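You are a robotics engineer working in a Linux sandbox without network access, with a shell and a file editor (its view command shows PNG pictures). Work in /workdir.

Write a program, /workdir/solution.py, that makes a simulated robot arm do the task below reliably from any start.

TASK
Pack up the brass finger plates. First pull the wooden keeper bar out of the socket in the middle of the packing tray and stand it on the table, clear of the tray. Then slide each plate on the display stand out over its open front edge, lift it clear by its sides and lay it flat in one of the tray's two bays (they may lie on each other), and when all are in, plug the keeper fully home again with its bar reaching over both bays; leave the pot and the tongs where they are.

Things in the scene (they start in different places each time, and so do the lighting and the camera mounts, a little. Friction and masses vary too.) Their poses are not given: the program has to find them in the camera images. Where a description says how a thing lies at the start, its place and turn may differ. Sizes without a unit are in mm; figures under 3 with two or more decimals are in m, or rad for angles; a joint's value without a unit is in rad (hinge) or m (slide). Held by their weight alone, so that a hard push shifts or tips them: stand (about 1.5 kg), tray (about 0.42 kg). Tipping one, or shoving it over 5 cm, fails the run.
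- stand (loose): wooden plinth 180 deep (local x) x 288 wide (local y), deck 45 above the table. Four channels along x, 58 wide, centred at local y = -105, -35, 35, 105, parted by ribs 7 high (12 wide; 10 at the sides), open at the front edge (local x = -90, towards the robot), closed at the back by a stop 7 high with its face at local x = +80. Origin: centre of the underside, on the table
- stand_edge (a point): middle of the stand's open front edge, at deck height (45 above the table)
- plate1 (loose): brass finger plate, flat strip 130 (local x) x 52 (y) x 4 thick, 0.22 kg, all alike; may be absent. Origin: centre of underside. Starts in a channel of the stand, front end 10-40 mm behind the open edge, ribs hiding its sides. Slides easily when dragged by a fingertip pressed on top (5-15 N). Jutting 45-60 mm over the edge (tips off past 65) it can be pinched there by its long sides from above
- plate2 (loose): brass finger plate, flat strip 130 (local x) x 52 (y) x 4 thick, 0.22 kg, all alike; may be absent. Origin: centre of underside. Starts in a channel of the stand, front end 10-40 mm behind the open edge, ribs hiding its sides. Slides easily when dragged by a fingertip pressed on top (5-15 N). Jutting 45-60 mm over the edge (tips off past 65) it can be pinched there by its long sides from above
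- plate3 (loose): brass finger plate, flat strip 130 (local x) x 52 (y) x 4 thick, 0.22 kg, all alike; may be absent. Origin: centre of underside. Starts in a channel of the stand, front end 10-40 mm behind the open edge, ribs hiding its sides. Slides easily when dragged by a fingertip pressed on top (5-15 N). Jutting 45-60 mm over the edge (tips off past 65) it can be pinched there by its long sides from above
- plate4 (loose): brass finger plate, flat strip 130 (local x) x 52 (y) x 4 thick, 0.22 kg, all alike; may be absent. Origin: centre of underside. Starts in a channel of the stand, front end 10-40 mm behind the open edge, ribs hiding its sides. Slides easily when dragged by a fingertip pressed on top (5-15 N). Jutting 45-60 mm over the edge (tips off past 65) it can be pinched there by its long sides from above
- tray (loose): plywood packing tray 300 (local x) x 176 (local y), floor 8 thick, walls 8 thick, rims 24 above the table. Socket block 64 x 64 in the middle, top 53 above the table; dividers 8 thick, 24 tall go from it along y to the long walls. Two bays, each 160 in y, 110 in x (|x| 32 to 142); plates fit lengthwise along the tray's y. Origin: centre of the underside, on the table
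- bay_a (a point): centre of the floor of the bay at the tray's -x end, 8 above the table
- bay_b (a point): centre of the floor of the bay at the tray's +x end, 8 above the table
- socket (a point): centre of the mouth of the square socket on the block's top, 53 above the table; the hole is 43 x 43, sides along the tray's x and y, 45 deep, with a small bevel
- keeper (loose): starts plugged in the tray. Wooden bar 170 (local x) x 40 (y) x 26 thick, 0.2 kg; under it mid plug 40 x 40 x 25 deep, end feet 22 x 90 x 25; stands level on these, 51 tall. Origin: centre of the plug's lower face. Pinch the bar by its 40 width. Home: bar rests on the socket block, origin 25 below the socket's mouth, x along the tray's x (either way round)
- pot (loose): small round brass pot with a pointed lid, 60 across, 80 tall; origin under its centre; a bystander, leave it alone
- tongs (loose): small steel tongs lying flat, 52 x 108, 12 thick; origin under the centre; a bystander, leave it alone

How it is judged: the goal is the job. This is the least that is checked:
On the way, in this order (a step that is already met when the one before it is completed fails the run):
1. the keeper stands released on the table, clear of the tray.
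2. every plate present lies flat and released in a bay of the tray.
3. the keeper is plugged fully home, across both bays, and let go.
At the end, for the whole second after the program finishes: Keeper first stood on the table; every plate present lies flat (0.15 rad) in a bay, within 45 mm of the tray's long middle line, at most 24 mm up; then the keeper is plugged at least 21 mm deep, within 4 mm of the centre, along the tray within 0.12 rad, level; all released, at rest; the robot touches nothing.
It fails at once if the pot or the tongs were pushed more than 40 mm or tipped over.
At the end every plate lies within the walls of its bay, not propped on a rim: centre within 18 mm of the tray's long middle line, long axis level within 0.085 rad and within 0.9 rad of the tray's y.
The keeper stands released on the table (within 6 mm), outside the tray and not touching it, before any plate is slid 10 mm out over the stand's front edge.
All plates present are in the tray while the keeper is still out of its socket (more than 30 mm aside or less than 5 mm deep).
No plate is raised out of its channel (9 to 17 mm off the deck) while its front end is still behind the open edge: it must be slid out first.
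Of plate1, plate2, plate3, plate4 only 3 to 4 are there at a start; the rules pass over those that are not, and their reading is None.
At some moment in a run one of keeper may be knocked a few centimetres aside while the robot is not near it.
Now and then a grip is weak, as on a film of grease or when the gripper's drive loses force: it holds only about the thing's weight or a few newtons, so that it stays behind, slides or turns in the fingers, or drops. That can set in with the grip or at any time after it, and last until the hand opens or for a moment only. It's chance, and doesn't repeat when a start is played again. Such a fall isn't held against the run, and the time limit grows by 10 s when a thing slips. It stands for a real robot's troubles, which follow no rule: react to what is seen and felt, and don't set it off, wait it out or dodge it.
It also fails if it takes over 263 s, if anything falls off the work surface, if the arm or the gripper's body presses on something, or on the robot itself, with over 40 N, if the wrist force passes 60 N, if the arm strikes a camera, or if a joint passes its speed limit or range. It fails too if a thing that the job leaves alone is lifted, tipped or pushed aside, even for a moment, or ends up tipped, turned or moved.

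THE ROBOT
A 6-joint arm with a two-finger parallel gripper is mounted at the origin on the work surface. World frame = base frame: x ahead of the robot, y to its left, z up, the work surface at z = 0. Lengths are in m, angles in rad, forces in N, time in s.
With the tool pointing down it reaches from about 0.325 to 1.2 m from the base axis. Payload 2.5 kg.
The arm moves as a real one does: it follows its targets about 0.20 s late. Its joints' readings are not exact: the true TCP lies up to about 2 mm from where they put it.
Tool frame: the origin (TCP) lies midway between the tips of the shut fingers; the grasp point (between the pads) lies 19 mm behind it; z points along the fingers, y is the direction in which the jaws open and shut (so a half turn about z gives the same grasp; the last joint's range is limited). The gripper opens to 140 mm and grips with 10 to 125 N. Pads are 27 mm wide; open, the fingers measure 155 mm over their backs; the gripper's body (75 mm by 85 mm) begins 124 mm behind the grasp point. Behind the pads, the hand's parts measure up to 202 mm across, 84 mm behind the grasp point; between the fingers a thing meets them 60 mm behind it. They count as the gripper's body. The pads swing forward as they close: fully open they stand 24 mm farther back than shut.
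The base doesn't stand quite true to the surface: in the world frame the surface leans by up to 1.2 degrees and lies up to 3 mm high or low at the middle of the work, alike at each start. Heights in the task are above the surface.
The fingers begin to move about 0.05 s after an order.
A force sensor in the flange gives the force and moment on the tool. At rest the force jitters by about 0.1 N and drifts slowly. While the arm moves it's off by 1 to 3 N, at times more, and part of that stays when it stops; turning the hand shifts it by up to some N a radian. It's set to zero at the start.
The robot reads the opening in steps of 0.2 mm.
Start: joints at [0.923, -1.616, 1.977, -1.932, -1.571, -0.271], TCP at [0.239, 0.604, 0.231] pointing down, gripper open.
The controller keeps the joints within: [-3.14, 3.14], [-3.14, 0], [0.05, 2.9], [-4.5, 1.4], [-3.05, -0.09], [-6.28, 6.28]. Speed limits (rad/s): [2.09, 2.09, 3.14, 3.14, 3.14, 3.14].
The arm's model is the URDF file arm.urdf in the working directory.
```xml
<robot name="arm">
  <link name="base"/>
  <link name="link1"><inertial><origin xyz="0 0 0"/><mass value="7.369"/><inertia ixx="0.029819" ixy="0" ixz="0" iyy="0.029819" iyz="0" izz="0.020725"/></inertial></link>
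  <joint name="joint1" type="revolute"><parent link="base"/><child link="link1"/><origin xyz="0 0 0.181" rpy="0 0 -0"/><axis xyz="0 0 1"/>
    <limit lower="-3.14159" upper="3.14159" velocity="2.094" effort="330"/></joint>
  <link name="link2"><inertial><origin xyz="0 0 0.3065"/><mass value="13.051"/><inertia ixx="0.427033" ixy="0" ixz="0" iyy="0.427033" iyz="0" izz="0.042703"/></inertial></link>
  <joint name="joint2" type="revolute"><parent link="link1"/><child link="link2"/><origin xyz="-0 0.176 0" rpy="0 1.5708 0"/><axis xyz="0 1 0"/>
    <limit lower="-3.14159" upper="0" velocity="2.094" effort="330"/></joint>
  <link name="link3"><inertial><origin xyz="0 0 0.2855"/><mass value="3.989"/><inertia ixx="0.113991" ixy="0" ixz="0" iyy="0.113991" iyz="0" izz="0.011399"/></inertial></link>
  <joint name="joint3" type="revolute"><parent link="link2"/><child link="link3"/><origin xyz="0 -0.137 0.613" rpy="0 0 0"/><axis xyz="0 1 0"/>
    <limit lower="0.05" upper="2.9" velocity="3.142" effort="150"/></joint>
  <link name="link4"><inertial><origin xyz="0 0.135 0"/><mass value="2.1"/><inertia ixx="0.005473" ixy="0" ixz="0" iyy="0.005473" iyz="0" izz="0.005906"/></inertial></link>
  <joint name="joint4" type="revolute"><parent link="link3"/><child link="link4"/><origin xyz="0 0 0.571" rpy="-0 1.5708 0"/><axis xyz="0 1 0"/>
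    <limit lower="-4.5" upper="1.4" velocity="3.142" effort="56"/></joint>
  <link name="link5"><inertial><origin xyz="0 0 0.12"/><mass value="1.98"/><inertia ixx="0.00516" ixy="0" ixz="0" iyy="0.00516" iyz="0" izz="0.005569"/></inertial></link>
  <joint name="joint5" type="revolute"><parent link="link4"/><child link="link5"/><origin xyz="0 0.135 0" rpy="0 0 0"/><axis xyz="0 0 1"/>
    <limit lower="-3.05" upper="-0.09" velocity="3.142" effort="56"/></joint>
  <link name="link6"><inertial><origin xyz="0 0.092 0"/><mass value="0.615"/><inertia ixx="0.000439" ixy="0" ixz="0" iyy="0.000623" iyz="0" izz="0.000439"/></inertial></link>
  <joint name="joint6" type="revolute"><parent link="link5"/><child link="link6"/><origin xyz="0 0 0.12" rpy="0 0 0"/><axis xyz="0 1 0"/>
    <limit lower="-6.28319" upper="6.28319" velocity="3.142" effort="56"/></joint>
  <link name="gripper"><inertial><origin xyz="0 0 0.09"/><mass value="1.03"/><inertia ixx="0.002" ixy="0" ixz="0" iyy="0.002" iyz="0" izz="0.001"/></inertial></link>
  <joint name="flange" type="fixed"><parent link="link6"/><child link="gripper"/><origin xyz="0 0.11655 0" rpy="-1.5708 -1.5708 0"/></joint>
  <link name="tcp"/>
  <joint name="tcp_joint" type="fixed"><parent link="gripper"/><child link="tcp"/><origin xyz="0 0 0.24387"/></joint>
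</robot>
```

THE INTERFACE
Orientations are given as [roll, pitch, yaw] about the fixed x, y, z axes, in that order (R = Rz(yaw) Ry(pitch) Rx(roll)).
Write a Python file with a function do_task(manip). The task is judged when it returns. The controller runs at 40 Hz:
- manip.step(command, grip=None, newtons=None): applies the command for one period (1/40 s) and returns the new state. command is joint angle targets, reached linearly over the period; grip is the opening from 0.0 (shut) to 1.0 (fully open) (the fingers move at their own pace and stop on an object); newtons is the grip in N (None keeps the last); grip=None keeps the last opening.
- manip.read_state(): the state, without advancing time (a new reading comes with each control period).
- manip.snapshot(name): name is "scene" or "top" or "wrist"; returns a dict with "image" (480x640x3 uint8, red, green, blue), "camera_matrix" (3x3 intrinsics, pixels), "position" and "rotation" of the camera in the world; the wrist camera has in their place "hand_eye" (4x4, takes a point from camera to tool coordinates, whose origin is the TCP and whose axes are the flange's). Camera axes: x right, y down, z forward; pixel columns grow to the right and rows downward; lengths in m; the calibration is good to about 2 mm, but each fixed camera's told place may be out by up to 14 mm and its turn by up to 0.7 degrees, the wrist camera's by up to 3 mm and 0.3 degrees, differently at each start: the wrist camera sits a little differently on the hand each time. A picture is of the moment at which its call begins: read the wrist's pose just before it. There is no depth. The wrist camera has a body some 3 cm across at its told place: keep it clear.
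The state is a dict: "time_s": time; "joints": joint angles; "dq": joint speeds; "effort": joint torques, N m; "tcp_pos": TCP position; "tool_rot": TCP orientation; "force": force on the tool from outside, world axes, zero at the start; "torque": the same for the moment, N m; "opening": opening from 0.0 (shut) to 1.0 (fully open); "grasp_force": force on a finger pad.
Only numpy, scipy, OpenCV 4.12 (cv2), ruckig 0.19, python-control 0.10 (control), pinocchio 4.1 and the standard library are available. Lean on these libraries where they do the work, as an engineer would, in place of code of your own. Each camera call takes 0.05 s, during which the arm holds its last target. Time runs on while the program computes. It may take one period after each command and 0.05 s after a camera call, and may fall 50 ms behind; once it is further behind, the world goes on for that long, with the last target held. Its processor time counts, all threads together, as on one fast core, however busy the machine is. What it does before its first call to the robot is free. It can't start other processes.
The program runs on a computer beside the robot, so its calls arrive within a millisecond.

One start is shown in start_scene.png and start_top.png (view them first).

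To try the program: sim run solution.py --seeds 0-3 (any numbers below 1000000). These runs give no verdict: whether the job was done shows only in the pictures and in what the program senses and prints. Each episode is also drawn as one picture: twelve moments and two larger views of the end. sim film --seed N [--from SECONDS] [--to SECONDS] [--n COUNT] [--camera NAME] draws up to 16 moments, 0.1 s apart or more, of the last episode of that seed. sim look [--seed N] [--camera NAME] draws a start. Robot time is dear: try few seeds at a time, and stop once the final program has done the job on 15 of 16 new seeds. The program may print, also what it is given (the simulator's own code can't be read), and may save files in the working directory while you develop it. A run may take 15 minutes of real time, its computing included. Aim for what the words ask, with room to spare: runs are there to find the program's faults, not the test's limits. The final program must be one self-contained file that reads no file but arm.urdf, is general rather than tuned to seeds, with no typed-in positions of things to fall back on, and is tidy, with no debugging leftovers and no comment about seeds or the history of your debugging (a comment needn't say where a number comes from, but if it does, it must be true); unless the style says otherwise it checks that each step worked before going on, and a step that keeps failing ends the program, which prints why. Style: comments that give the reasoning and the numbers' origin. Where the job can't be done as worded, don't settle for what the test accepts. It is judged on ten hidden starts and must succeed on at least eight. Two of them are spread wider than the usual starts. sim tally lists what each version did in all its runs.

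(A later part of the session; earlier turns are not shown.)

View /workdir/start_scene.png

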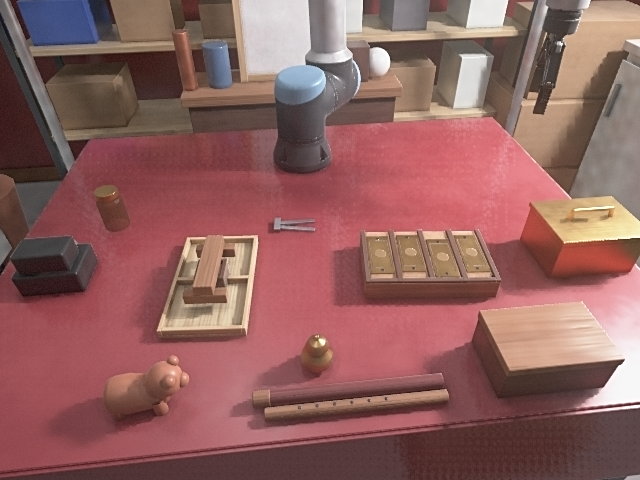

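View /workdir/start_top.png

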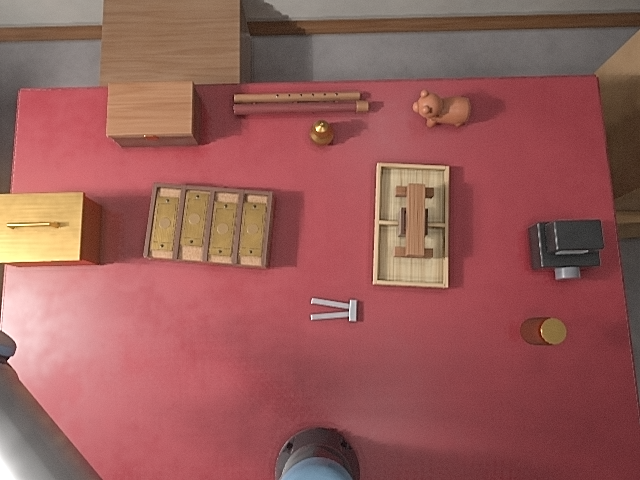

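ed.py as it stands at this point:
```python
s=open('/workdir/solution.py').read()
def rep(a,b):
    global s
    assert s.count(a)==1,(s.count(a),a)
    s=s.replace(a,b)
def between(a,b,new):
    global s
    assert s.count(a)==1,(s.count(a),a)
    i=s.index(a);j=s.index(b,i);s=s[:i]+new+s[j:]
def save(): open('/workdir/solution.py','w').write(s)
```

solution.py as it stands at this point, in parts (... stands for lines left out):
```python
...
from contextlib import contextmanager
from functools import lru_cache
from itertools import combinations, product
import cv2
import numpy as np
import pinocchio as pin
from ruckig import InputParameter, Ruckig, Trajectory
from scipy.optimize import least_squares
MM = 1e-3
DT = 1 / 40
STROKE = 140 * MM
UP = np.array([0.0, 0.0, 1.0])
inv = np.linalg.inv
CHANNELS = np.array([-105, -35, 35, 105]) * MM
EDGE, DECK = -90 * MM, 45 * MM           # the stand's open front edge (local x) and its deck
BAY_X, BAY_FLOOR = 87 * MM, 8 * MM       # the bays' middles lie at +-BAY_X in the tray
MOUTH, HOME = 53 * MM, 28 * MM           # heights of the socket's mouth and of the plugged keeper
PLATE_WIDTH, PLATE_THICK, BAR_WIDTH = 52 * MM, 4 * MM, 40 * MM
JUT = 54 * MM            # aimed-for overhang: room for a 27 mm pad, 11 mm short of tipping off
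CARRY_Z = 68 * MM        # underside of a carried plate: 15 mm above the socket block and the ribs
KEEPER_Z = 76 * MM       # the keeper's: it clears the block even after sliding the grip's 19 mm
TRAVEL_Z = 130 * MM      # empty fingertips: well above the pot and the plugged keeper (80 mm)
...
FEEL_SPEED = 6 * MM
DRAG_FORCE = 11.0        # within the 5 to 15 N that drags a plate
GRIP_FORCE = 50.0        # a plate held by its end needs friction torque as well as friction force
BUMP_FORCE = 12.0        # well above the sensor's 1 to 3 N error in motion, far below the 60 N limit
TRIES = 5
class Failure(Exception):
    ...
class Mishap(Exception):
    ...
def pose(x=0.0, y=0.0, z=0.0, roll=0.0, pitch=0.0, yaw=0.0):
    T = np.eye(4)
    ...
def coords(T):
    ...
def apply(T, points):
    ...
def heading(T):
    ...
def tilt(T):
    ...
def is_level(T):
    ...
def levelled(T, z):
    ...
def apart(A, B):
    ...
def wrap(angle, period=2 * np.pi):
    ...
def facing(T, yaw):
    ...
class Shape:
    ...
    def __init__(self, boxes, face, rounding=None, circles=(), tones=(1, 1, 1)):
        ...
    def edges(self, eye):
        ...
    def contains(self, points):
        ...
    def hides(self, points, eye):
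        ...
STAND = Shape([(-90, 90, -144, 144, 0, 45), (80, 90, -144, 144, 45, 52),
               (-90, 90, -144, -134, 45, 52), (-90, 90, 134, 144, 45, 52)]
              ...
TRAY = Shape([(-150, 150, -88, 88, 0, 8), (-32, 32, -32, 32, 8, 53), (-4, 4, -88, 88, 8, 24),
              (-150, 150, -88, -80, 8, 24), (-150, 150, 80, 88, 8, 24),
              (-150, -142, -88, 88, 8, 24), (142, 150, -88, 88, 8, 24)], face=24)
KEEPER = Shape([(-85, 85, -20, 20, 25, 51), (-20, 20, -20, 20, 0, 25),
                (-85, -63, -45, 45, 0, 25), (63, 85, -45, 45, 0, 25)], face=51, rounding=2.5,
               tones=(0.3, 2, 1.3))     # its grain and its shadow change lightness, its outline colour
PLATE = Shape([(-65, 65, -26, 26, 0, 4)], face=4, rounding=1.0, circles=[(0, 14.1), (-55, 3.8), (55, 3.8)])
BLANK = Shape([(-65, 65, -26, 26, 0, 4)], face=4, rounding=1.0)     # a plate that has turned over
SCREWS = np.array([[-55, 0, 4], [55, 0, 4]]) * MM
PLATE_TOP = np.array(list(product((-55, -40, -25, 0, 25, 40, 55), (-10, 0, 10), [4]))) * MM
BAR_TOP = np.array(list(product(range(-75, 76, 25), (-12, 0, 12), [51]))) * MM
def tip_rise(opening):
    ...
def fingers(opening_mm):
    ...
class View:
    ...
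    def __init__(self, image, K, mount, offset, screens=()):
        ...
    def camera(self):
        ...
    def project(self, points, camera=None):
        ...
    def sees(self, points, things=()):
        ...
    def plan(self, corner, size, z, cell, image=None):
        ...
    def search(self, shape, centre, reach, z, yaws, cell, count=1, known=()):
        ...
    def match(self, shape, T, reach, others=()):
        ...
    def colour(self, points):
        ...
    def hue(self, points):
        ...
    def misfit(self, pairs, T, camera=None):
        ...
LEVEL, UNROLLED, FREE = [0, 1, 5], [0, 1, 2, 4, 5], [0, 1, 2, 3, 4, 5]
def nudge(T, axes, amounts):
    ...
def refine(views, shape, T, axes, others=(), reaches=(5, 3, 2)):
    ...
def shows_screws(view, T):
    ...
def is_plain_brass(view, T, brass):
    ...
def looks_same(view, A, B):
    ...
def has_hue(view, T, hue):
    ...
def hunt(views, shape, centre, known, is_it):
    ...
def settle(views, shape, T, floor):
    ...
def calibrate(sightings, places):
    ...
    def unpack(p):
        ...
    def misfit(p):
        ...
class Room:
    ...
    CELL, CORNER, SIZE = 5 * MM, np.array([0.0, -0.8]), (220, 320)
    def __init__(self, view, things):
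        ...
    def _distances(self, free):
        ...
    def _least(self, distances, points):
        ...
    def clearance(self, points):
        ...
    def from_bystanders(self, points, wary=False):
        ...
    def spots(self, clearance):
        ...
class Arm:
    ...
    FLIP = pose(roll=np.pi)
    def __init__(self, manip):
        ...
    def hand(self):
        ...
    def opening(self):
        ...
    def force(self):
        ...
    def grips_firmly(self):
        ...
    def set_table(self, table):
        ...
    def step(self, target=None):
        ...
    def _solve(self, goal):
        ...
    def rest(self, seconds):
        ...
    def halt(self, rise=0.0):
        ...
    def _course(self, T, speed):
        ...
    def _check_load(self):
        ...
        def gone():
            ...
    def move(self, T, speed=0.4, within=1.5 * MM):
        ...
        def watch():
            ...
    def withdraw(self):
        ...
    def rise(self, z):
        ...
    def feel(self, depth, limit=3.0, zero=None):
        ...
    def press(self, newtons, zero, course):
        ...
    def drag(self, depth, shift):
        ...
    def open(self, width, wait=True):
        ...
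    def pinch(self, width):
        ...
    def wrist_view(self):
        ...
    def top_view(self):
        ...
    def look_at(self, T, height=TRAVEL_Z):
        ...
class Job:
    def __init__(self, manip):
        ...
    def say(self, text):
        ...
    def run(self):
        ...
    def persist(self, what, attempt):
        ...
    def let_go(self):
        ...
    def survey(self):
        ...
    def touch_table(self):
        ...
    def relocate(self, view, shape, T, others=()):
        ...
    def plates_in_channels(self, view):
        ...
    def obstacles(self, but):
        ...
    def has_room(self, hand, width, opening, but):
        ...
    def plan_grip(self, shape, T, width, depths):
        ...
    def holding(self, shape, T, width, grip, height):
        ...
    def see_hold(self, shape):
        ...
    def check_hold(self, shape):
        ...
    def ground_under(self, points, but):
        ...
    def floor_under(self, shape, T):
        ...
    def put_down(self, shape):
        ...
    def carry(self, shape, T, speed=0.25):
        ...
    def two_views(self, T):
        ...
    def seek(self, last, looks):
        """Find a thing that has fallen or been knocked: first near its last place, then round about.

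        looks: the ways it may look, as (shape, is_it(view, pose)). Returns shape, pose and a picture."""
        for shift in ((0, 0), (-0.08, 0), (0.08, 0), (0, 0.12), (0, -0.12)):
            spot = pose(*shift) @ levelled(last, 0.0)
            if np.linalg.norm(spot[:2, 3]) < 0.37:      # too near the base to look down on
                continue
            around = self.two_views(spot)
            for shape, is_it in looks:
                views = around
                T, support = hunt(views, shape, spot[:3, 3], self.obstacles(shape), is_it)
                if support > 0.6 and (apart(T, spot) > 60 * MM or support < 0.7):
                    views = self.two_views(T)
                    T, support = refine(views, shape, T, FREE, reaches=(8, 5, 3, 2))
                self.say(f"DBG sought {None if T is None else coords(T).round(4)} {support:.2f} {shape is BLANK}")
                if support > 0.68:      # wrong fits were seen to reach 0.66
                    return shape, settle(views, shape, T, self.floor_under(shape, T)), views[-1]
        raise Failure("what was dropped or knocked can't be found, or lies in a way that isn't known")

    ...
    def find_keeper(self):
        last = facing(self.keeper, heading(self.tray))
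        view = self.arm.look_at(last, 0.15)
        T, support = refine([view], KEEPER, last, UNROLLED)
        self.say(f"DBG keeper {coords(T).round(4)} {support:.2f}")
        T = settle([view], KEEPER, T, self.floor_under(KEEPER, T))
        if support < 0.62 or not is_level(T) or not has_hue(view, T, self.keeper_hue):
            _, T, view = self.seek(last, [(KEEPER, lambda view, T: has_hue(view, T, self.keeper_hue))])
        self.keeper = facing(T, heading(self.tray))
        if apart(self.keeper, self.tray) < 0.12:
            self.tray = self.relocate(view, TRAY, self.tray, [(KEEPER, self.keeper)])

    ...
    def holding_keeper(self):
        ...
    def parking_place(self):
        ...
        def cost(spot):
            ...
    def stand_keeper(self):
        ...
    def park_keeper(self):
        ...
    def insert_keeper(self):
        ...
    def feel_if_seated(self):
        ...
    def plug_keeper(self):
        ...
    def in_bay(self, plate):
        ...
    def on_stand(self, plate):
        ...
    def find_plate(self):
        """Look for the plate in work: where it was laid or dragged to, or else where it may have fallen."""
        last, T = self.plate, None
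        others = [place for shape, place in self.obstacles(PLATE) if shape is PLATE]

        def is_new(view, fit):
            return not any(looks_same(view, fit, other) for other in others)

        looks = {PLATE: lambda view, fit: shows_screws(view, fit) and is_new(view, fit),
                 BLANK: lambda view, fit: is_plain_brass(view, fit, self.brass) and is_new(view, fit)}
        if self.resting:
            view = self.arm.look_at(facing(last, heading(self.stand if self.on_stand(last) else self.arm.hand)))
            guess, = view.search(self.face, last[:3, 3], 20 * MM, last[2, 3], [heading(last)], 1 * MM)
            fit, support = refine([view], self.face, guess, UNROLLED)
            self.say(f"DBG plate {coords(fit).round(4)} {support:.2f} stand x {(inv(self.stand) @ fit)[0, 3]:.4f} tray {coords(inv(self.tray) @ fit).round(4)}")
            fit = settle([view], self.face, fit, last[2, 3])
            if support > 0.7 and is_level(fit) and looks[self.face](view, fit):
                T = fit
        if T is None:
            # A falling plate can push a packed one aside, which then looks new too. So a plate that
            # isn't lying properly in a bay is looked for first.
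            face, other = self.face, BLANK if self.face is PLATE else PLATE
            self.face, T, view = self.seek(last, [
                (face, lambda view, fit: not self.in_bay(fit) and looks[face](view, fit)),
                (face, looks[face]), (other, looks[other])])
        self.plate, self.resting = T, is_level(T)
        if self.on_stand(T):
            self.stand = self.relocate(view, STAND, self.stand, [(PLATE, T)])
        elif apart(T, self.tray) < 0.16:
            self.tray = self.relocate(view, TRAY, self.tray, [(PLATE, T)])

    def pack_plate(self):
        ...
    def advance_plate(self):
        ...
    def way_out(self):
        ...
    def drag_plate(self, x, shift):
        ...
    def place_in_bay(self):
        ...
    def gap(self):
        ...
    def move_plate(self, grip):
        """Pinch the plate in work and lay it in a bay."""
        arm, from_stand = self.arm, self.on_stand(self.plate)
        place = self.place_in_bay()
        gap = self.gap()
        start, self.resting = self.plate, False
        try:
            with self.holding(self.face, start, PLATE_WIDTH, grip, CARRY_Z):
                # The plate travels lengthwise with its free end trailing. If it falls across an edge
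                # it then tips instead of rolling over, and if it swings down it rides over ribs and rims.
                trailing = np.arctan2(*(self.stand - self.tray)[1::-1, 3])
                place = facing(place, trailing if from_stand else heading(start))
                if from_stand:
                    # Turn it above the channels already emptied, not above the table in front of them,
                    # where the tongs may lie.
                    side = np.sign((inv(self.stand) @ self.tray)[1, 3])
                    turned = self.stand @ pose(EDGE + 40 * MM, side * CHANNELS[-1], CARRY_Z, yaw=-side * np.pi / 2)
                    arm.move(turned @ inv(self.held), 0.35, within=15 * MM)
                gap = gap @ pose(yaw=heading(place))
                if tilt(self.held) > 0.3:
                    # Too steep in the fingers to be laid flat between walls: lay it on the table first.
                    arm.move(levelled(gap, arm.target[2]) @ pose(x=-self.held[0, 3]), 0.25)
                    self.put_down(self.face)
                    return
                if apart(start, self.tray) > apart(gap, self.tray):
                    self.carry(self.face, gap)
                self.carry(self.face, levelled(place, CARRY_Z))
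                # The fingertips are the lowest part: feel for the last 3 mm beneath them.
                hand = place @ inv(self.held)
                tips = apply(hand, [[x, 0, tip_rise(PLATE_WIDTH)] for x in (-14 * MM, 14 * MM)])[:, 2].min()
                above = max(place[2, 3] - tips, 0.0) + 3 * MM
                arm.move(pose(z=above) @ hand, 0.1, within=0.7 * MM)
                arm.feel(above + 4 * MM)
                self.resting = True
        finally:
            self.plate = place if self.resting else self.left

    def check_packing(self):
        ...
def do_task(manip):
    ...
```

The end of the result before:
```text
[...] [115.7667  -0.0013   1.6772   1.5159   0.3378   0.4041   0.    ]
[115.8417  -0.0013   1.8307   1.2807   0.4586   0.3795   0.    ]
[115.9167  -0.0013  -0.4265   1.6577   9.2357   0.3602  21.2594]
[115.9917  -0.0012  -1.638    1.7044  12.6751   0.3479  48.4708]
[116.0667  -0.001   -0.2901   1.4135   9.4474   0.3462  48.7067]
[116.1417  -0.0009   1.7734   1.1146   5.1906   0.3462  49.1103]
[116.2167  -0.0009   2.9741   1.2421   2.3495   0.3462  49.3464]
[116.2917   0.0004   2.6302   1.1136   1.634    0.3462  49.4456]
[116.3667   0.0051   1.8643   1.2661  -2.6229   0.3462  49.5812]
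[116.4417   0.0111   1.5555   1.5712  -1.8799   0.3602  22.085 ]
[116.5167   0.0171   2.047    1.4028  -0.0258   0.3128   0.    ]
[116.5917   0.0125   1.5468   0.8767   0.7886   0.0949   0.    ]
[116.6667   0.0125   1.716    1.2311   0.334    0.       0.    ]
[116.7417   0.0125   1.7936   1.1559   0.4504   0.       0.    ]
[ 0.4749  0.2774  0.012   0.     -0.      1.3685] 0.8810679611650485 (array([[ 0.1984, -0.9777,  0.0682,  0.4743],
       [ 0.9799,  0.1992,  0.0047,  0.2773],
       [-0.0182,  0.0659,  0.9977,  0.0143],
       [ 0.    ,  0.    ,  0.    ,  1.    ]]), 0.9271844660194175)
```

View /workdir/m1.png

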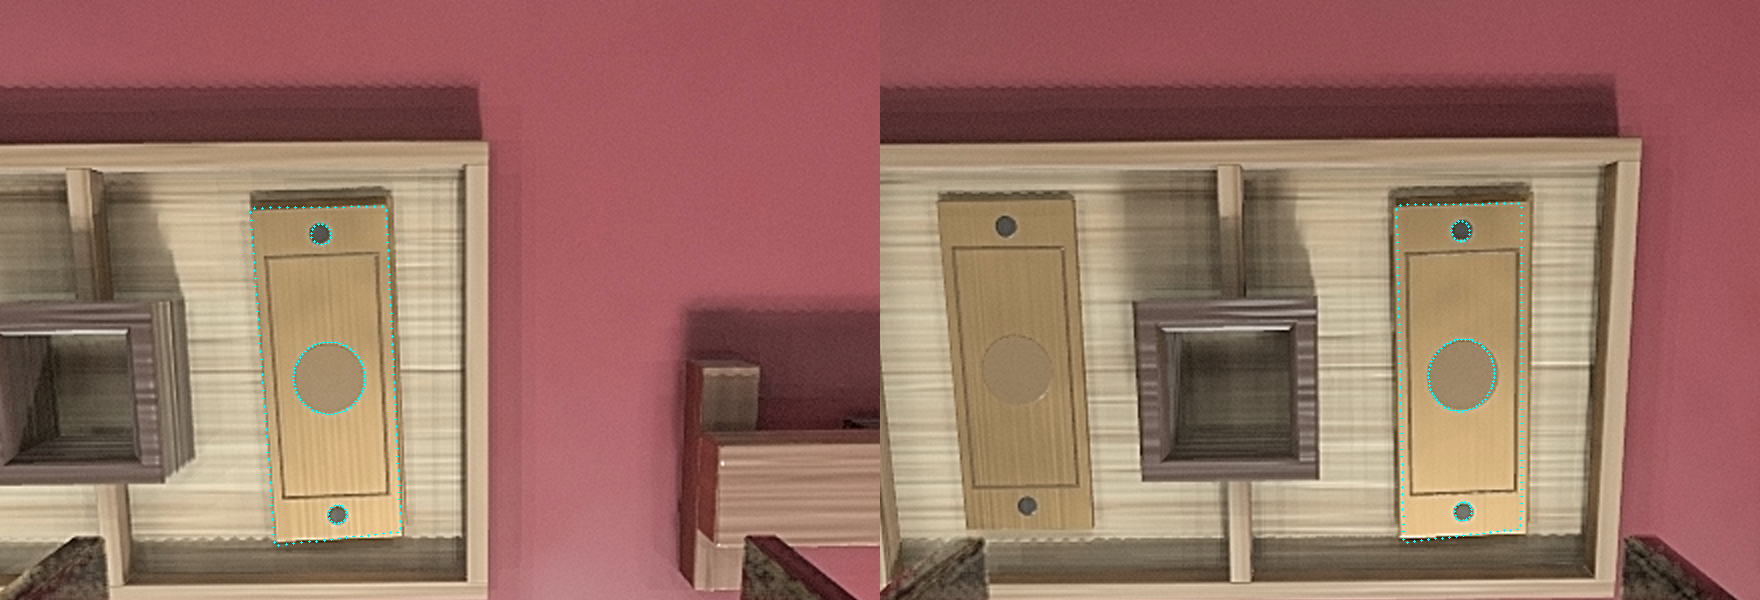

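```bash
cd /workdir; python3 - <<'E'
from ed import *
import ed,re
rep("""                    return shape, settle(views, shape, T, self.floor_under(shape, T)), views[-1]
""","""                    # Edges of what lies beneath can hold a fit at a false tilt, so try from level too.
                    floor = self.floor_under(shape, T)
                    flat, flat_support = refine(views, shape, levelled(T, floor), FREE)
                    if flat_support > support - 0.02 and is_it(views[0], flat) | is_it(views[1], flat):
                        T = flat
                    return shape, settle(views, shape, T, floor), views[-1]
""")
rep(" and is_it(views[0], flat) | is_it(views[1], flat):",":")
ed.s=re.sub(r'\n *self\.say\(f"DBG[^\n]*','',ed.s)
rep("""        place = self.place_in_bay()
        gap = self.gap()
""","        place, gap = self.place_in_bay(), self.gap()\n")
rep("trailing = np.arctan2(*(self.stand - self.tray)[1::-1, 3])\n                place = facing(place, trailing if","dx, dy = (self.stand - self.tray)[:2, 3]\n                place = facing(place, np.arctan2(dy, dx) if")
rep("""        self.plate, self.resting = T, is_level(T)
""","""            x, y, z = T[:3, 3] / MM
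            self.say(f"found the plate again at ({x:.0f}, {y:.0f}, {z:.0f}) mm, tilted {tilt(T):.2f} rad")
        self.plate, self.resting = T, is_level(T)
""")
rep("""        self.keeper = facing(T, heading(self.tray))
""","""            self.say(f"found the keeper {apart(T, last) / MM:.0f} mm from its last place, tilted {tilt(T):.2f} rad")
        self.keeper = facing(T, heading(self.tray))
""")
save()
E
echo '{}' > data/faults.json
cat > dev_flip.py <<'E'
import sys; sys.path.insert(0,'/workdir')
import numpy as np, solution as S, dev
from solution import *
mp,ik=S.Job.move_plate,S.Job.insert_keeper
def move_plate(j,grip):
    if j.packed and not hasattr(j,'did'):
        j.did=1;j.resting=False;side=np.sign((inv(j.stand)@j.tray)[1,3])
        with j.holding(PLATE,j.plate,PLATE_WIDTH,grip,CARRY_Z):
            j.arm.move(j.stand@pose(-.04,side*.105,CARRY_Z)@inv(j.held),.25);j.arm.move(j.stand@pose(0,side*.152,CARRY_Z+.005)@inv(j.held),.25)
        j.plate=j.left;return
    print('face blank',j.face is BLANK);mp(j,grip)
def insert(j):
    r=ik(j);j.seated=False;return r
S.Job.move_plate,S.Job.insert_keeper=move_plate,insert
do_task=dev.do_task
E
sim run dev_flip.py --seeds 21; sed -n '1,66p;/^class Room/,/^class Job/p' solution.py
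```

```text
seed 21: ran (171.1 s, 4.67 s of it while the program computed)
  peaks (forces smoothed over 0.04 s; joint_speed as a share of its limit): {'wrist_N': 24.06, 'joint_speed': 0.64}
  printed:
    LOG 18
    [ 36.0 s] found the tray and the stand, with 3 plates
    [ 50.4 s] the keeper stands on the table
    face blank False
    [ 75.7 s] plate 1 lies in its bay
    [ 97.3 s] found the plate again at (562, 69, 0) mm, tilted 0.00 rad
    face blank True
    [114.0 s] plate 2 lies in its bay
    face blank False
    [139.5 s] plate 3 lies in its bay
    [149.5 s] found the keeper 72 mm from its last place, tilted 0.00 rad
    [163.2 s] the plug went 24.0 mm deep
    [169.8 s] done: 3 plates packed and the keeper is home
seed 21 drawn, picture: /workdir/pics/film_22_21.png
1 run
"""Pack the brass finger plates into the tray and plug the keeper over them.

1. Survey. The top camera finds the stand, the tray and the bare table. Three fingertip touches
   give the table's plane; all poses from then on are in that plane's frame. Five wrist pictures
   correct the wrist camera's mounting and place the stand and the tray.
2. The keeper is pulled out and stood on bare table.
3. Each plate is dragged out with the shut fingertips, pinched where it juts and laid in a bay.
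4. The keeper is found again (it may have been knocked) and plugged in.

Things are located by fitting the edges of their known shapes to the pictures. Every step is checked
by a fresh picture. What slips is put down or looked for, then gripped anew; a step that keeps
failing ends the program with the reason printed.

Lengths are in m, angles in rad, forces in N; poses are 4x4 matrices. Sizes of things and of the hand
are those of the task's description unless said otherwise.
"""
from contextlib import contextmanager
from functools import lru_cache
from itertools import combinations, product

import cv2
import numpy as np
import pinocchio as pin
from ruckig import InputParameter, Ruckig, Trajectory
from scipy.optimize import least_squares

MM = 1e-3
DT = 1 / 40
STROKE = 140 * MM
UP = np.array([0.0, 0.0, 1.0])
inv = np.linalg.inv

CHANNELS = np.array([-105, -35, 35, 105]) * MM
EDGE, DECK = -90 * MM, 45 * MM           # the stand's open front edge (local x) and its deck
BAY_X, BAY_FLOOR = 87 * MM, 8 * MM       # the bays' middles lie at +-BAY_X in the tray
MOUTH, HOME = 53 * MM, 28 * MM           # heights of the socket's mouth and of the plugged keeper
PLATE_WIDTH, PLATE_THICK, BAR_WIDTH = 52 * MM, 4 * MM, 40 * MM

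JUT = 54 * MM            # aimed-for overhang: room for a 27 mm pad, 11 mm short of tipping off
CARRY_Z = 68 * MM        # underside of a carried plate: 15 mm above the socket block and the ribs
KEEPER_Z = 76 * MM       # the keeper's: it clears the block even after sliding the grip's 19 mm
TRAVEL_Z = 130 * MM      # empty fingertips: well above the pot and the plugged keeper (80 mm)
# Fingertip contact measured 20 to 50 N/mm stiff and takes about 0.1 s to back out of, so this
# speed keeps the peak near 25 N.
FEEL_SPEED = 6 * MM
DRAG_FORCE = 11.0        # within the 5 to 15 N that drags a plate
GRIP_FORCE = 50.0        # a plate held by its end needs friction torque as well as friction force
BUMP_FORCE = 12.0        # well above the sensor's 1 to 3 N error in motion, far below the 60 N limit
TRIES = 5


class Failure(Exception):
    """A step can't be done: the program ends."""


class Mishap(Exception):
    """One try went wrong (a slip, a bump): look again and repeat it."""


# ---------------------------------------------------------------- geometry

def pose(x=0.0, y=0.0, z=0.0, roll=0.0, pitch=0.0, yaw=0.0):
    T = np.eye(4)
    T[:3, :3] = pin.rpy.rpyToMatrix(float(roll), float(pitch), float(yaw))
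    T[:3, 3] = x, y, z
    return T
class Room:
    """Map of the bare table, from the top camera."""

    CELL, CORNER, SIZE = 5 * MM, np.array([0.0, -0.8]), (220, 320)

    def __init__(self, view, things):
        i, j = np.meshgrid(*map(np.arange, self.SIZE))
        self.xy = self.CORNER + self.CELL * np.dstack([i, j])
        plan = view.plan(self.CORNER, self.SIZE, 0.0, self.CELL)
        chroma = (plan[..., 1] - 128) + 1j * (plan[..., 2] - 128)
        # Most of the map is table, so its colour is the median; shade and glare keep its hue.
        table = np.median(chroma.real) + 1j * np.median(chroma.imag)
        bare = (np.abs(np.angle(chroma / table)) < 0.25) & (np.abs(chroma) > 0.3 * np.abs(table))
        cells = np.c_[self.xy.reshape(-1, 2), np.zeros(i.size)]
        eye = view.camera[:3, 3]
        known = np.any([shape.hides(apply(inv(T), cells), apply(inv(T), eye)) for shape, T in things], axis=0)
        known = known.reshape(i.shape)
        # A thing as red as the table still has an outline.
        outline = cv2.morphologyEx(plan[..., 0], cv2.MORPH_GRADIENT, np.ones((3, 3))) > 0.3 * plan[..., 0]
        around_known = self._distances(~known) < 20 * MM
        self.clear = self._distances(bare & ~known & ~outline)
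        self.sure_bystanders = self._distances(bare | around_known)
        self.likely_bystanders = self._distances((bare & ~outline) | around_known)

    def _distances(self, free):
        return cv2.distanceTransform(np.pad(free, 1).astype(np.uint8), cv2.DIST_L2, 5)[1:-1, 1:-1] * self.CELL

    def _least(self, distances, points):
        i, j = np.rint((np.atleast_2d(points)[:, :2] - self.xy[0, 0]) / self.CELL).astype(int).T
        return distances[j.clip(0, self.SIZE[1] - 1), i.clip(0, self.SIZE[0] - 1)].min()

    def clearance(self, points):
        """Least distance from the points to anything at all."""
        return self._least(self.clear, points)

    def from_bystanders(self, points, wary=False):
        """Least distance from the points to anything other than the stand and the tray.
        If wary, a sharp outline counts as a thing, though it may be only a shadow's."""
        return self._least(self.likely_bystanders if wary else self.sure_bystanders, points)

    def spots(self, clearance):
        """Points every 20 mm that the arm reaches with ease and that have this much room."""
        xy, clear = self.xy[::4, ::4], self.clear[::4, ::4]
        radius = np.linalg.norm(xy, axis=2)
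        return xy[(clear >= clearance) & (radius > 0.45) & (radius < 0.9)]


# ---------------------------------------------------------------- arm

class Arm:
    """Moves the hand: the tool frame turned half about x, so that z is up when it points down."""

    FLIP = pose(roll=np.pi)

    def __init__(self, manip):
        self.manip = manip
        self.model = pin.buildModelFromUrdf("arm.urdf")
        self.data, self.tcp = self.model.createData(), self.model.getFrameId("tcp")
        self.state = manip.read_state()
        self.joints = np.array(self.state["joints"])
        self.table = np.eye(4)      # the table's pose in the world
        self.hand_eye = None
        self.target = coords(self.hand)
        self.order = {}             # the gripper's standing order
        self.load_width = None      # the opening at which a thing is held
        self.firm = False           # whether that hold has been sound so far

    @property
    def hand(self):
        return inv(self.table) @ pose(*self.state["tcp_pos"], *self.state["tool_rot"]) @ self.FLIP

    @property
    def opening(self):
        return self.state["opening"] * STROKE

    @property
    def force(self):
        return np.array(self.state["force"])

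    @property
    def grips_firmly(self):
        return self.state["grasp_force"] > GRIP_FORCE / 2

    def set_table(self, table):
        self.target = coords(inv(table) @ self.table @ pose(*self.target))
        self.table = table

    def step(self, target=None):
        if target is not None:
            self.target = np.array(target)
            self.joints = self._solve(self.table @ pose(*self.target) @ self.FLIP)
        self.state = self.manip.step(self.joints, **self.order)

    def _solve(self, goal):
        """Newton's inverse kinematics from the last joints, refusing what the arm can't follow."""
        q = self.joints.copy()
        for _ in range(10):
            J = pin.computeFrameJacobian(self.model, self.data, q, self.tcp, pin.LOCAL_WORLD_ALIGNED)
            now = pin.updateFramePlacement(self.model, self.data, self.tcp)
            error = np.r_[goal[:3, 3] - now.translation, pin.log3(goal[:3, :3] @ now.rotation.T)]
            if np.abs(error).max() < 1e-6:
                if np.all((q > self.model.lowerPositionLimit) & (q < self.model.upperPositionLimit)):
                    return q
                break
            q += np.linalg.solve(J, error)
        raise Failure(f"the arm can't reach {goal[:3, 3].round(3)}")

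    def rest(self, seconds):
        """Hold still and return the mean force, the zero for what is felt next."""
        forces = []
        for _ in range(round(seconds / DT)):
            self.step()
            forces.append(self.force)
        return np.mean(forces[len(forces) // 2:], axis=0)

    def halt(self, rise=0.0):
        """Drop the lead that the target has over the arm, which would otherwise go on pushing."""
        here = coords(self.hand)
        here[2] += rise
        here[5] = self.target[5] + wrap(here[5] - self.target[5])
        self.step(here)
        self.rest(0.25)

    def _course(self, T, speed):
        """Targets along a straight line to T, one a period, jerk-limited."""
        start, goal = self.target, coords(T)
        goal[5] = start[5] + wrap(goal[5] - start[5])
        if abs(goal[5]) > 4.7:      # the last joint ends at 2 pi, and the base adds up to pi / 2
            goal[5] = wrap(goal[5])
        # A radian counts as 0.3 m, so that wrist and base together stay within their speed limits.
        length = max(np.linalg.norm(goal[:3] - start[:3]), 0.3 * np.abs(goal[3:] - start[3:]).max(), 1e-6)
        order, path = InputParameter(1), Trajectory(1)
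        order.target_position = [length]
        order.max_velocity, order.max_acceleration, order.max_jerk = [speed], [1.0], [8.0]
        Ruckig(1).calculate(order, path)
        for t in np.arange(DT, path.duration + DT, DT):
            yield start + (goal - start) * path.at_time(min(t, path.duration))[0][0] / length

    def _check_load(self):
        """Stop and rise if the held thing has left the pads, so as not to come down on it or tow it."""
        def gone():
            return self.opening < self.load_width - 6 * MM

        if self.load_width is not None and (gone() or (self.firm and self.state["grasp_force"] < 0.5)):
            self.firm = False
            self.halt(rise=8 * MM)
            if gone():
                self.load_width = None
            raise Mishap("it slipped in the fingers")

    def move(self, T, speed=0.4, within=1.5 * MM):
        """Go straight to T and wait for the lagging arm; a bump or a lost load stops it."""
        zero, yaw = self.force, self.target[5]

        def watch():
            self._check_load()
            change = self.force - zero
            # Turning the hand shifts the reading by about 3 N a radian, but only sideways. The
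            # vertical part stayed within 2.5 N in carries, so it shows a snagged load sooner.
            if (np.linalg.norm(change) > BUMP_FORCE + 3 * abs(self.target[5] - yaw)
                    or (self.firm and change[2] > 6)):
                self.firm = False
                self.halt(rise=1 * MM)
                raise Mishap("the hand met something")

        for target in self._course(T, speed):
            self.step(target)
            watch()
        for _ in range(40):
            off = coords(inv(T) @ self.hand)
            if np.linalg.norm(off[:3]) < within and np.abs(off[3:]).max() < within / 0.3:
                break
            self.step()
            watch()

    def withdraw(self):
        """Back off 15 mm along the fingers. The force isn't watched: leaving a contact changes it too."""
        self.load_width, self.firm = None, False
        for target in self._course(pose(*self.target) @ pose(z=15 * MM), 0.1):
            self.step(target)

    def rise(self, z):
        if self.target[2] < z - MM:
            self.move(pose(z=z - self.target[2]) @ pose(*self.target), within=20 * MM)

    def feel(self, depth, limit=3.0, zero=None):
        """Go down slowly by up to depth; stop at a force of limit and return whether it was met."""
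        zero = self.rest(0.15) if zero is None else zero
        for target in self._course(pose(z=-depth) @ pose(*self.target), FEEL_SPEED):
            self.step(target)
            self._check_load()
            if self.force[2] - zero[2] > limit:
                self.halt(rise=0.1 * MM)
                return True
        self.rest(0.3)
        return self.force[2] - zero[2] > limit

    def press(self, newtons, zero, course):
        """Follow a course of targets, but at whatever height keeps the downward force at newtons."""
        z = self.target[2]
        for target in course:
            error = self.force[2] - zero[2] - newtons
            if error > 20:
                self.halt(rise=2 * MM)
                raise Mishap("the fingertips jammed")
            # 0.08 mm/s a newton: with 20 to 50 N/mm and the arm's 0.2 s lag this doesn't ring.
            z += 0.08 * MM * error * DT
            self.step(np.r_[target[:2], z, target[3:]])
        return self.force[2] - zero[2]

    def drag(self, depth, shift):
        """Feel down for a thing's top, press on it and pull it along by shift (x, y)."""
        zero = self.rest(0.2)
        if not self.feel(depth, zero=zero):
            raise Mishap("the fingertips found nothing to drag")
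        # The pressure falls by half as the sideways load turns round, and the tips would skid.
        # So it is built up while creeping the first 2 mm, with the load already the right way.
        goal = pose(*shift) @ pose(*self.target)
        creep = pose(*shift / np.linalg.norm(shift) * 2 * MM) @ pose(*self.target)
        self.step(self.target - [0, 0, 0.3 * MM, 0, 0, 0])
        self.press(DRAG_FORCE, zero, list(self._course(creep, 2 * MM)))
        course = list(self._course(goal, 40 * MM))
        self.press(DRAG_FORCE, zero, course + course[-1:] * 14)     # the arm needs 0.35 s to catch up
        self.step(self.target + [0, 0, 1.5 * MM, 0, 0, 0])
        self.rest(0.15)

    def open(self, width, wait=True):
        self.load_width, self.firm = None, False
        self.order = dict(grip=width / STROKE, newtons=GRIP_FORCE)
        for _ in range(60 if wait else 0):
            if abs(self.opening - width) < 1.5 * MM:
                break
            self.step()

    def pinch(self, width):
        """Shut the fingers on a thing of this width. They swing down as they shut, so they do it
        slowly, and the hand gives way upwards if they come to press on something."""
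        zero = self.rest(0.1)
        for gap in [*np.arange(self.opening, width - 6 * MM, -45 * MM * DT), *[0.0] * 10]:
            self.order = dict(grip=gap / STROKE, newtons=GRIP_FORCE)
            excess = max(0.0, self.force[2] - zero[2] - 3.0)
            self.step(self.target + [0, 0, 0.25 * MM * excess * DT, 0, 0, 0])
        # The fingers flex: gripping at their tips, they read up to 5 mm less than the true width.
        if not -7 * MM < self.opening - width < 3 * MM:
            raise Mishap(f"the fingers shut to {self.opening / MM:.0f} mm instead of {width / MM:.0f}")
        if not self.grips_firmly:
            raise Mishap("the grip is weak")
        self.load_width, self.firm = self.opening, True

    def wrist_view(self):
        self.state = self.manip.read_state()
        hand, shot = self.hand, self.manip.snapshot("wrist")
        if self.hand_eye is None:
            self.hand_eye = self.FLIP @ np.array(shot["hand_eye"])
        return View(shot["image"], shot["camera_matrix"], hand, self.hand_eye,
                    [(fingers(round(self.opening / MM)), hand)])

    def top_view(self):
        shot = self.manip.snapshot("top")
        return View(shot["image"], shot["camera_matrix"], inv(self.table),
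                    pose(*shot["position"], *shot["rotation"]))

    def look_at(self, T, height=TRAVEL_Z):
        """A picture with T in the part that the open fingers leave free, 20 mm ahead of the TCP."""
        self.rise(TRAVEL_Z)
        self.open(STROKE, wait=False)
        self.move(levelled(T, height) @ pose(x=-20 * MM), within=0.5 * MM)
        self.open(STROKE)
        return self.wrist_view()


# ---------------------------------------------------------------- the job

class Job:
```

View /workdir/pics/film_22_21.png

```bash
cd /workdir; awk 'length>120{print FILENAME": "FNR": "length}' solution.py; sed -n '/^def refine/,/^def calibrate/p;/def relocate/,/def seek/p' solution.py
```

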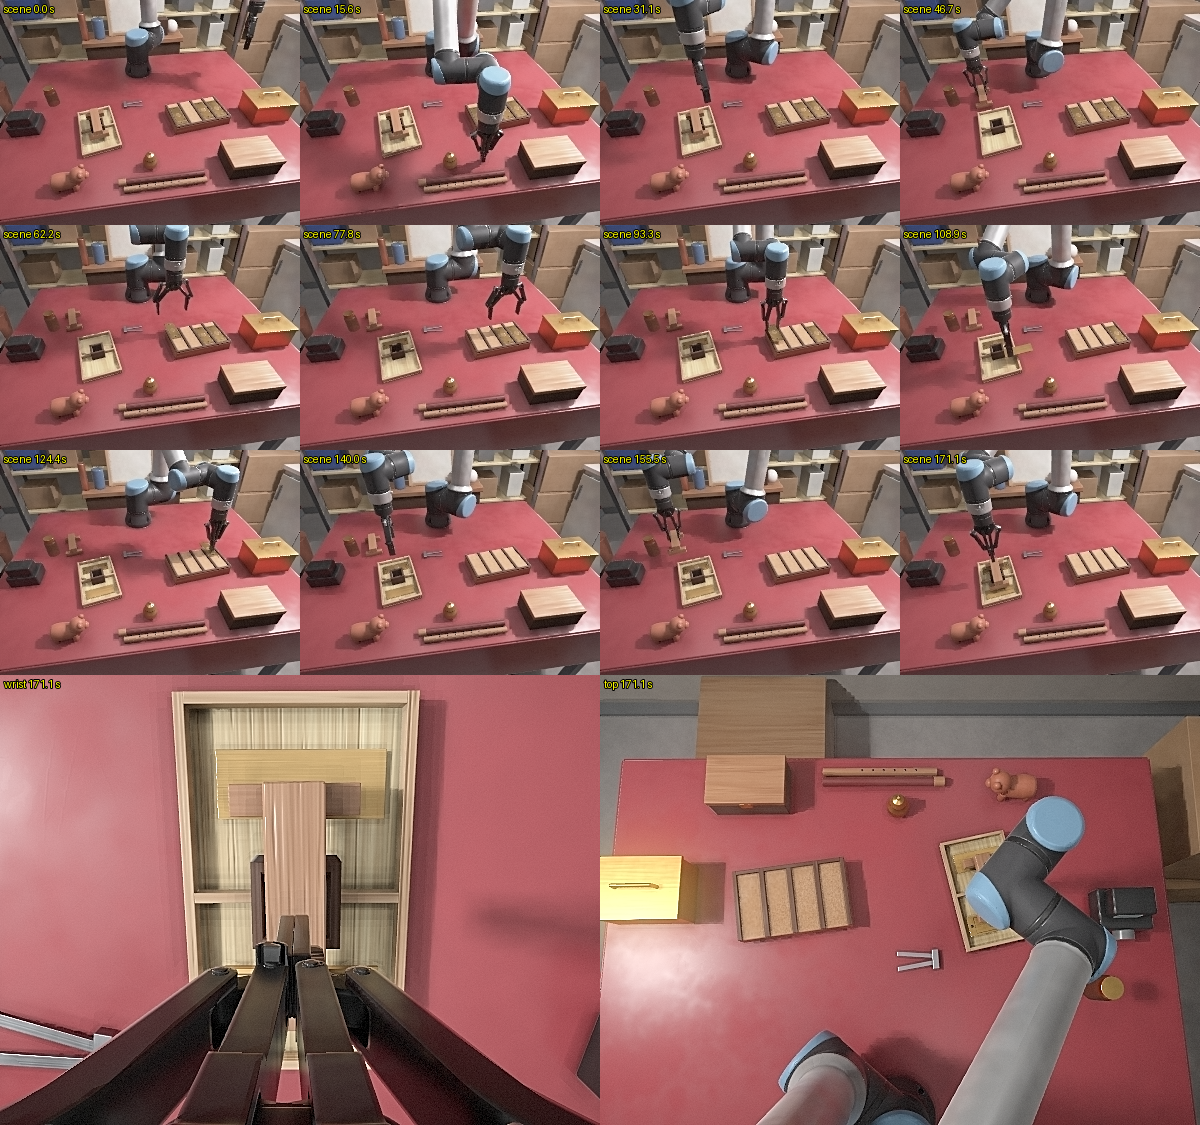

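```text
def refine(views, shape, T, axes, others=(), reaches=(5, 3, 2)):
    """Fit the pose along the given axes to the edges in the views; returns it and its support."""
    for reach in reaches:
        pairs = [view.match(shape, T, reach, others) for view in views]
        if sum(len(p[0]) for p in pairs) < 20:
            return T, 0.0
        fit = least_squares(
            lambda d: np.concatenate([v.misfit(p, nudge(T, axes, d)) for v, p in zip(views, pairs)]),
            np.zeros(len(axes)), loss="cauchy", f_scale=reach / 4, x_scale="jac", max_nfev=8)
        step = nudge(np.eye(4), axes, fit.x)
        if np.linalg.norm(step[:3, 3]) > 80 * MM:       # too few edges to hold the fit
            return T, 0.0
        T = T @ step
    return T, float(np.mean([view.match(shape, T, 2, others)[3] for view in views]))


def shows_screws(view, T):
    """Whether a plate's grey screws show where T puts them: grain and shadows have no such spots."""
    ring = np.array([[np.cos(a), np.sin(a), 0] for a in np.arange(8) * np.pi / 4]) * MM
    spots = []
    for centre in SCREWS:
        if view.sees(apply(T, centre + 6 * ring)).all():
            screw, brass = (view.colour(apply(T, centre + radius * ring)) for radius in (1.5, 7))
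            spots.append(brass[2] - screw[2] > 12)      # brass has a yellowness of 25 to 40, a screw none
    return bool(spots) and all(spots)


def is_plain_brass(view, T, brass):
    """Whether a plate's face at T is nearly all of the colour (L, a, b) that brass was first seen with."""
    points = apply(T, PLATE_TOP)
    points = points[view.sees(points)]
    if len(points) < 10:
        return False
    light, red, yellow = np.transpose([view.colour(point[None]) for point in points])
    # The deck is 0.17 rad redder than brass; the tray's floor has less than 0.6 of its saturation.
    return np.mean((np.arctan2(yellow, red) > np.arctan2(brass[2], brass[1]) - 0.12)
                   & (yellow / light > 0.72 * brass[2] / brass[0])) > 0.85


def looks_same(view, A, B):
    """Whether plates at A and B would show their screws at the same spots of the picture."""
    a, b = (view.project(apply(T, SCREWS)) for T in (A, facing(B, heading(A))))
    return np.linalg.norm(a - b, axis=1).max() < 5


def has_hue(view, T, hue):
    """Whether the keeper's bar, if at T, has the hue that it was first seen with."""
    points = apply(T, BAR_TOP)
    hues = [view.hue(point) for point in points[view.sees(points), None]]
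    # The tray's plywood and the deck are 0.2 rad or more yellower, the table 0.6 rad redder.
    return len(hues) > 3 and np.mean(np.abs(np.array(hues) - hue) < 0.15) > 0.7


def hunt(views, shape, centre, known, is_it):
    """The best pose within 150 mm of centre that is_it() accepts, tilted ones too, and its support."""
    best, face = (None, 0.0), pose(z=shape.face)
    yaws = np.arange(0, np.pi, np.pi / 30)
    # Things come to rest on the table, or up to 50 mm above it on the stand or the socket block.
    for view, z in product(views, (5 * MM, 45 * MM)):
        guesses = view.search(shape, centre, 0.15, z, yaws, 2.5 * MM, count=4, known=known)
        for roll, pitch in ((0, 0), (0, -0.35), (0, 0.35), (-0.45, 0), (0.45, 0)):
            for guess in guesses:
                start = guess @ face @ pose(roll=roll, pitch=pitch) @ inv(face)
                T, support = refine([view], shape, start, FREE, reaches=(12, 8, 5, 3))
                if support < 0.5 or not is_it(view, T):
                    continue
                T, support = refine(views, shape, T, FREE, reaches=(12, 8, 5, 3, 2))
                above_table = apply(T, shape.points * [1, 1, 0])[:, 2].min() > -10 * MM
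                if support > best[1] and above_table and is_it(view, T):
                    best = T, support
                if best[1] > 0.8:
                    return best
        if best[1] > 0.7:
            break
    return best


def settle(views, shape, T, floor):
    """Lay T level at the floor's height if the pictures fit that about as well.
    By themselves they leave the height open by some 4 mm and the tilt by some 0.1 rad."""
    if tilt(T) > 0.13 or abs(floor - T[2, 3]) > 7 * MM:
        return T
    level, support = refine(views, shape, levelled(T, floor), LEVEL)
    return level if support > refine(views, shape, T, FREE, reaches=())[1] - 0.2 else T


def calibrate(sightings, places):
    def relocate(self, view, shape, T, others=()):
        """The stand's or the tray's pose in a wrist picture: close to T if it fits there, or within 45 mm."""
        fit, support = refine([view], shape, T, LEVEL, others, reaches=(3, 2))
        if support < 0.75:
            guess, = view.search(shape, T[:3, 3], 45 * MM, 0.0, heading(T) + np.arange(-4, 5) * 0.025, 2 * MM)
            moved, better = refine([view], shape, guess, LEVEL, others)
            if better > support + 0.05:
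                fit, support = moved, better
        if support < 0.5:
            raise Failure("the wrist camera doesn't show the stand or the tray where it should be")
        return fit

    def plates_in_channels(self, view):
        """The plates in their starting places, in the stand's frame; the one nearest the tray first."""
        plates = []
        for y in CHANNELS:
            start = self.stand @ pose(y=y, z=DECK)
            guess, = view.search(PLATE, start[:3, 3], 22 * MM, DECK, [heading(start)], 1 * MM)
            T, support = refine([view], PLATE, guess, LEVEL, reaches=(3, 2))
            if support > 0.5 and shows_screws(view, T):
                plates.append(T)
        return [inv(self.stand) @ T for T in sorted(plates, key=lambda T: apart(T, self.tray))]

    # ---- gripping and carrying

    def obstacles(self, but):
        """The known things as (shape, pose), without the one in work, whose shape is given."""
        things = [(STAND, self.stand), (TRAY, self.tray)]
        things += [(PLATE, self.stand @ T) for T in self.waiting] + [(PLATE, self.tray @ T) for T in self.packed]
        return things if but is KEEPER else things + [(KEEPER, self.keeper)]

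    def has_room(self, hand, width, opening, but):
        """Whether the fingers can stand at this pose and shut from opening to width."""
        outline = np.array(list(product(np.linspace(-1, 1, 7), (0, 1), (0, 1))))
        points = []
        for gap in (width, opening):
            shape = fingers(round(gap / MM))
            for lo, hi in zip(shape.lo, shape.hi):
                # 2 mm to spare at the sides, for the errors of the arm and the camera.
                lo, hi = lo - [2 * MM, 0, 0], hi + [2 * MM, 0, 0]
                points.append(lo + (hi - lo) * np.c_[(outline[:, 0] + 1) / 2, outline[:, 1:]])
        points = np.concatenate(points)
        points[:, 1] += 1.5 * MM * np.sign(points[:, 1])
        points = apply(hand, points)
        low = points[points[:, 2] < 20 * MM]
        return (points[:, 2].min() > 0 and (len(low) == 0 or self.room.from_bystanders(low) > 5 * MM)
                and not any(shape.contains(apply(inv(T), points)).any() for shape, T in self.obstacles(but)))

    def plan_grip(self, shape, T, width, depths):
        """A hand pose and an opening to pinch the thing's long sides as near its middle as can be.

        depths: where the fingertips may end, as heights in the thing's frame, the best first.
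        The hand rolls with the thing, but needn't pitch with it: the sides stay parallel to the pads."""
        roll, pitch, yaw = coords(T)[3:]
        if abs(roll) > 0.7:
            return None
        for x, depth, spare in product(sorted(np.arange(-52, 53, 2) * MM, key=abs), depths, (20 * MM, 10 * MM)):
            centre = apply(T, [x, 0, depth])
            hand = pose(*centre, np.arcsin(np.sin(roll) * np.cos(pitch)), 0, yaw) @ pose(z=-tip_rise(width))
            if self.has_room(hand, width, width + spare, shape):
                return hand, width + spare
        return None

    @contextmanager
    def holding(self, shape, T, width, grip, height):
        """Pinch the thing at T and lift it straight up to height for the body of the block.
        Whatever happens, the thing is then put down and let go, and self.left says about where."""
        arm, (hand, opening) = self.arm, grip
        self.left = T
        arm.open(opening, wait=False)
        arm.move(hand @ pose(z=35 * MM), within=3 * MM)
        arm.open(opening)
        arm.move(pose(z=3 * MM) @ hand, 0.08, within=0.7 * MM)
        arm.feel(3 * MM)
        arm.pinch(width)
        self.held = inv(arm.hand) @ T
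        try:
            lowest = apply(T, shape.points * [1, 1, 0])[:, 2].min()
            arm.move(pose(z=max(height - lowest, 20 * MM)) @ pose(*arm.target), 0.08, within=3 * MM)
            self.check_hold(shape)
            yield
        except Mishap:
            if arm.load_width is not None:
                self.put_down(shape)
            raise
        finally:
            self.left = arm.hand @ self.held
        self.let_go()

    def see_hold(self, shape):
        """Update the held thing's pose in the hand from a picture; return whether it could be seen."""
        view = self.arm.wrist_view()
        fits = []
        for pitch in (0, 0.2, 0.4, 0.6, 0.8):       # a plate held by its end swings down about the pinch
            guess = view.mount @ pose(pitch=pitch * np.sign(self.held[0, 3])) @ self.held
            fits.append(refine([view], shape, guess, UNROLLED, reaches=(8, 5, 3, 2)))
            if fits[-1][1] > 0.75:
                break
        T, support = max(fits, key=lambda fit: fit[1])
        if support < 0.55:
            return False
        before = view.mount @ self.held
        change = inv(before) @ T
        if tilt(change) < 0.06 and abs(change[2, 3]) < 4 * MM:      # no more than one picture's noise
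            T, _ = refine([view], shape, before, LEVEL)
        self.held = inv(view.mount) @ T
        return True

    def check_hold(self, shape):
        before = self.held
        seen = self.see_hold(shape)
        change = coords(inv(before) @ self.held)
        if not seen or np.linalg.norm(change[:3]) > 6 * MM or np.abs(change[3:]).max() > 0.1:
            raise Mishap("it moved in the fingers")
        if not self.arm.grips_firmly:
            raise Mishap("the grip has gone weak")

    def ground_under(self, points, but):
        """Height of the tallest known thing beneath any of the points."""
        tops = [0.0]
        for shape, T in self.obstacles(but):
            xy = apply(inv(T), points)[:, None, :2]
            covered = ((xy > shape.lo[:, :2] - 2 * MM) & (xy < shape.hi[:, :2] + 2 * MM)).all(axis=2).any(axis=0)
            tops += list(T[2, 3] + shape.hi[covered, 2])
        return max(tops)

    def floor_under(self, shape, T):
        """The height at which the thing would rest if it lay level at T's place."""
        if shape is KEEPER and apart(T, self.tray) < 6 * MM:
            return HOME
        # Leaving out the outer 5 mm keeps a rib or a wall that it only lies against from counting.
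        inner = shape.points - 5 * MM * shape.normals
        return self.ground_under(apply(T, inner), shape)

    def put_down(self, shape):
        """Lower a badly held thing onto whatever is beneath it."""
        arm = self.arm
        arm.firm = False
        self.see_hold(shape)
        T = arm.hand @ self.held
        pads = apply(arm.hand, list(product((-14 * MM, 14 * MM), np.linspace(-35, 35, 15) * MM, [0])))
        back, clearance = np.zeros(2), arm.target[2] - self.ground_under(pads, shape)
        if shape is not KEEPER and tilt(T) > 0.15:
            # The lightest grip lets it swing flat; draw back so that its low end stays where it lands.
            arm.order = dict(grip=0.0, newtons=10.0)
            lever = min(apply(T, [[-65 * MM, 0, 0], [65 * MM, 0, 0]]), key=lambda p: p[2]) - arm.hand[:3, 3]
            back = -lever[:2] * (np.linalg.norm(lever) / np.linalg.norm(lever[:2]) - 1)
            under = np.r_[pads, pads + [*back, 0], apply(T, shape.points)]
            clearance = arm.target[2] - self.ground_under(under, shape)
        else:
            under = apply(T, shape.points * [1, 1, 0])
            clearance = min(clearance, under[:, 2].min() - self.ground_under(under, shape))
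        if clearance > 8 * MM:
            arm.move(pose(*back, 7 * MM - clearance) @ pose(*arm.target), 0.05)
        arm.feel(30 * MM)

    def carry(self, shape, T, speed=0.25):
        """Bring the held thing to the pose T and check the grip."""
        self.arm.move(T @ inv(self.held), speed)
        self.check_hold(shape)

    def two_views(self, T):
        """Pictures from two sides: one alone leaves a thing's roll and height in doubt."""
        spot = facing(levelled(T, 0.0), heading(self.arm.hand))
        return [self.arm.look_at(spot @ pose(x=-25 * MM, y=y), 0.16) for y in (-50 * MM, 50 * MM)]

    def seek(self, last, looks):
```

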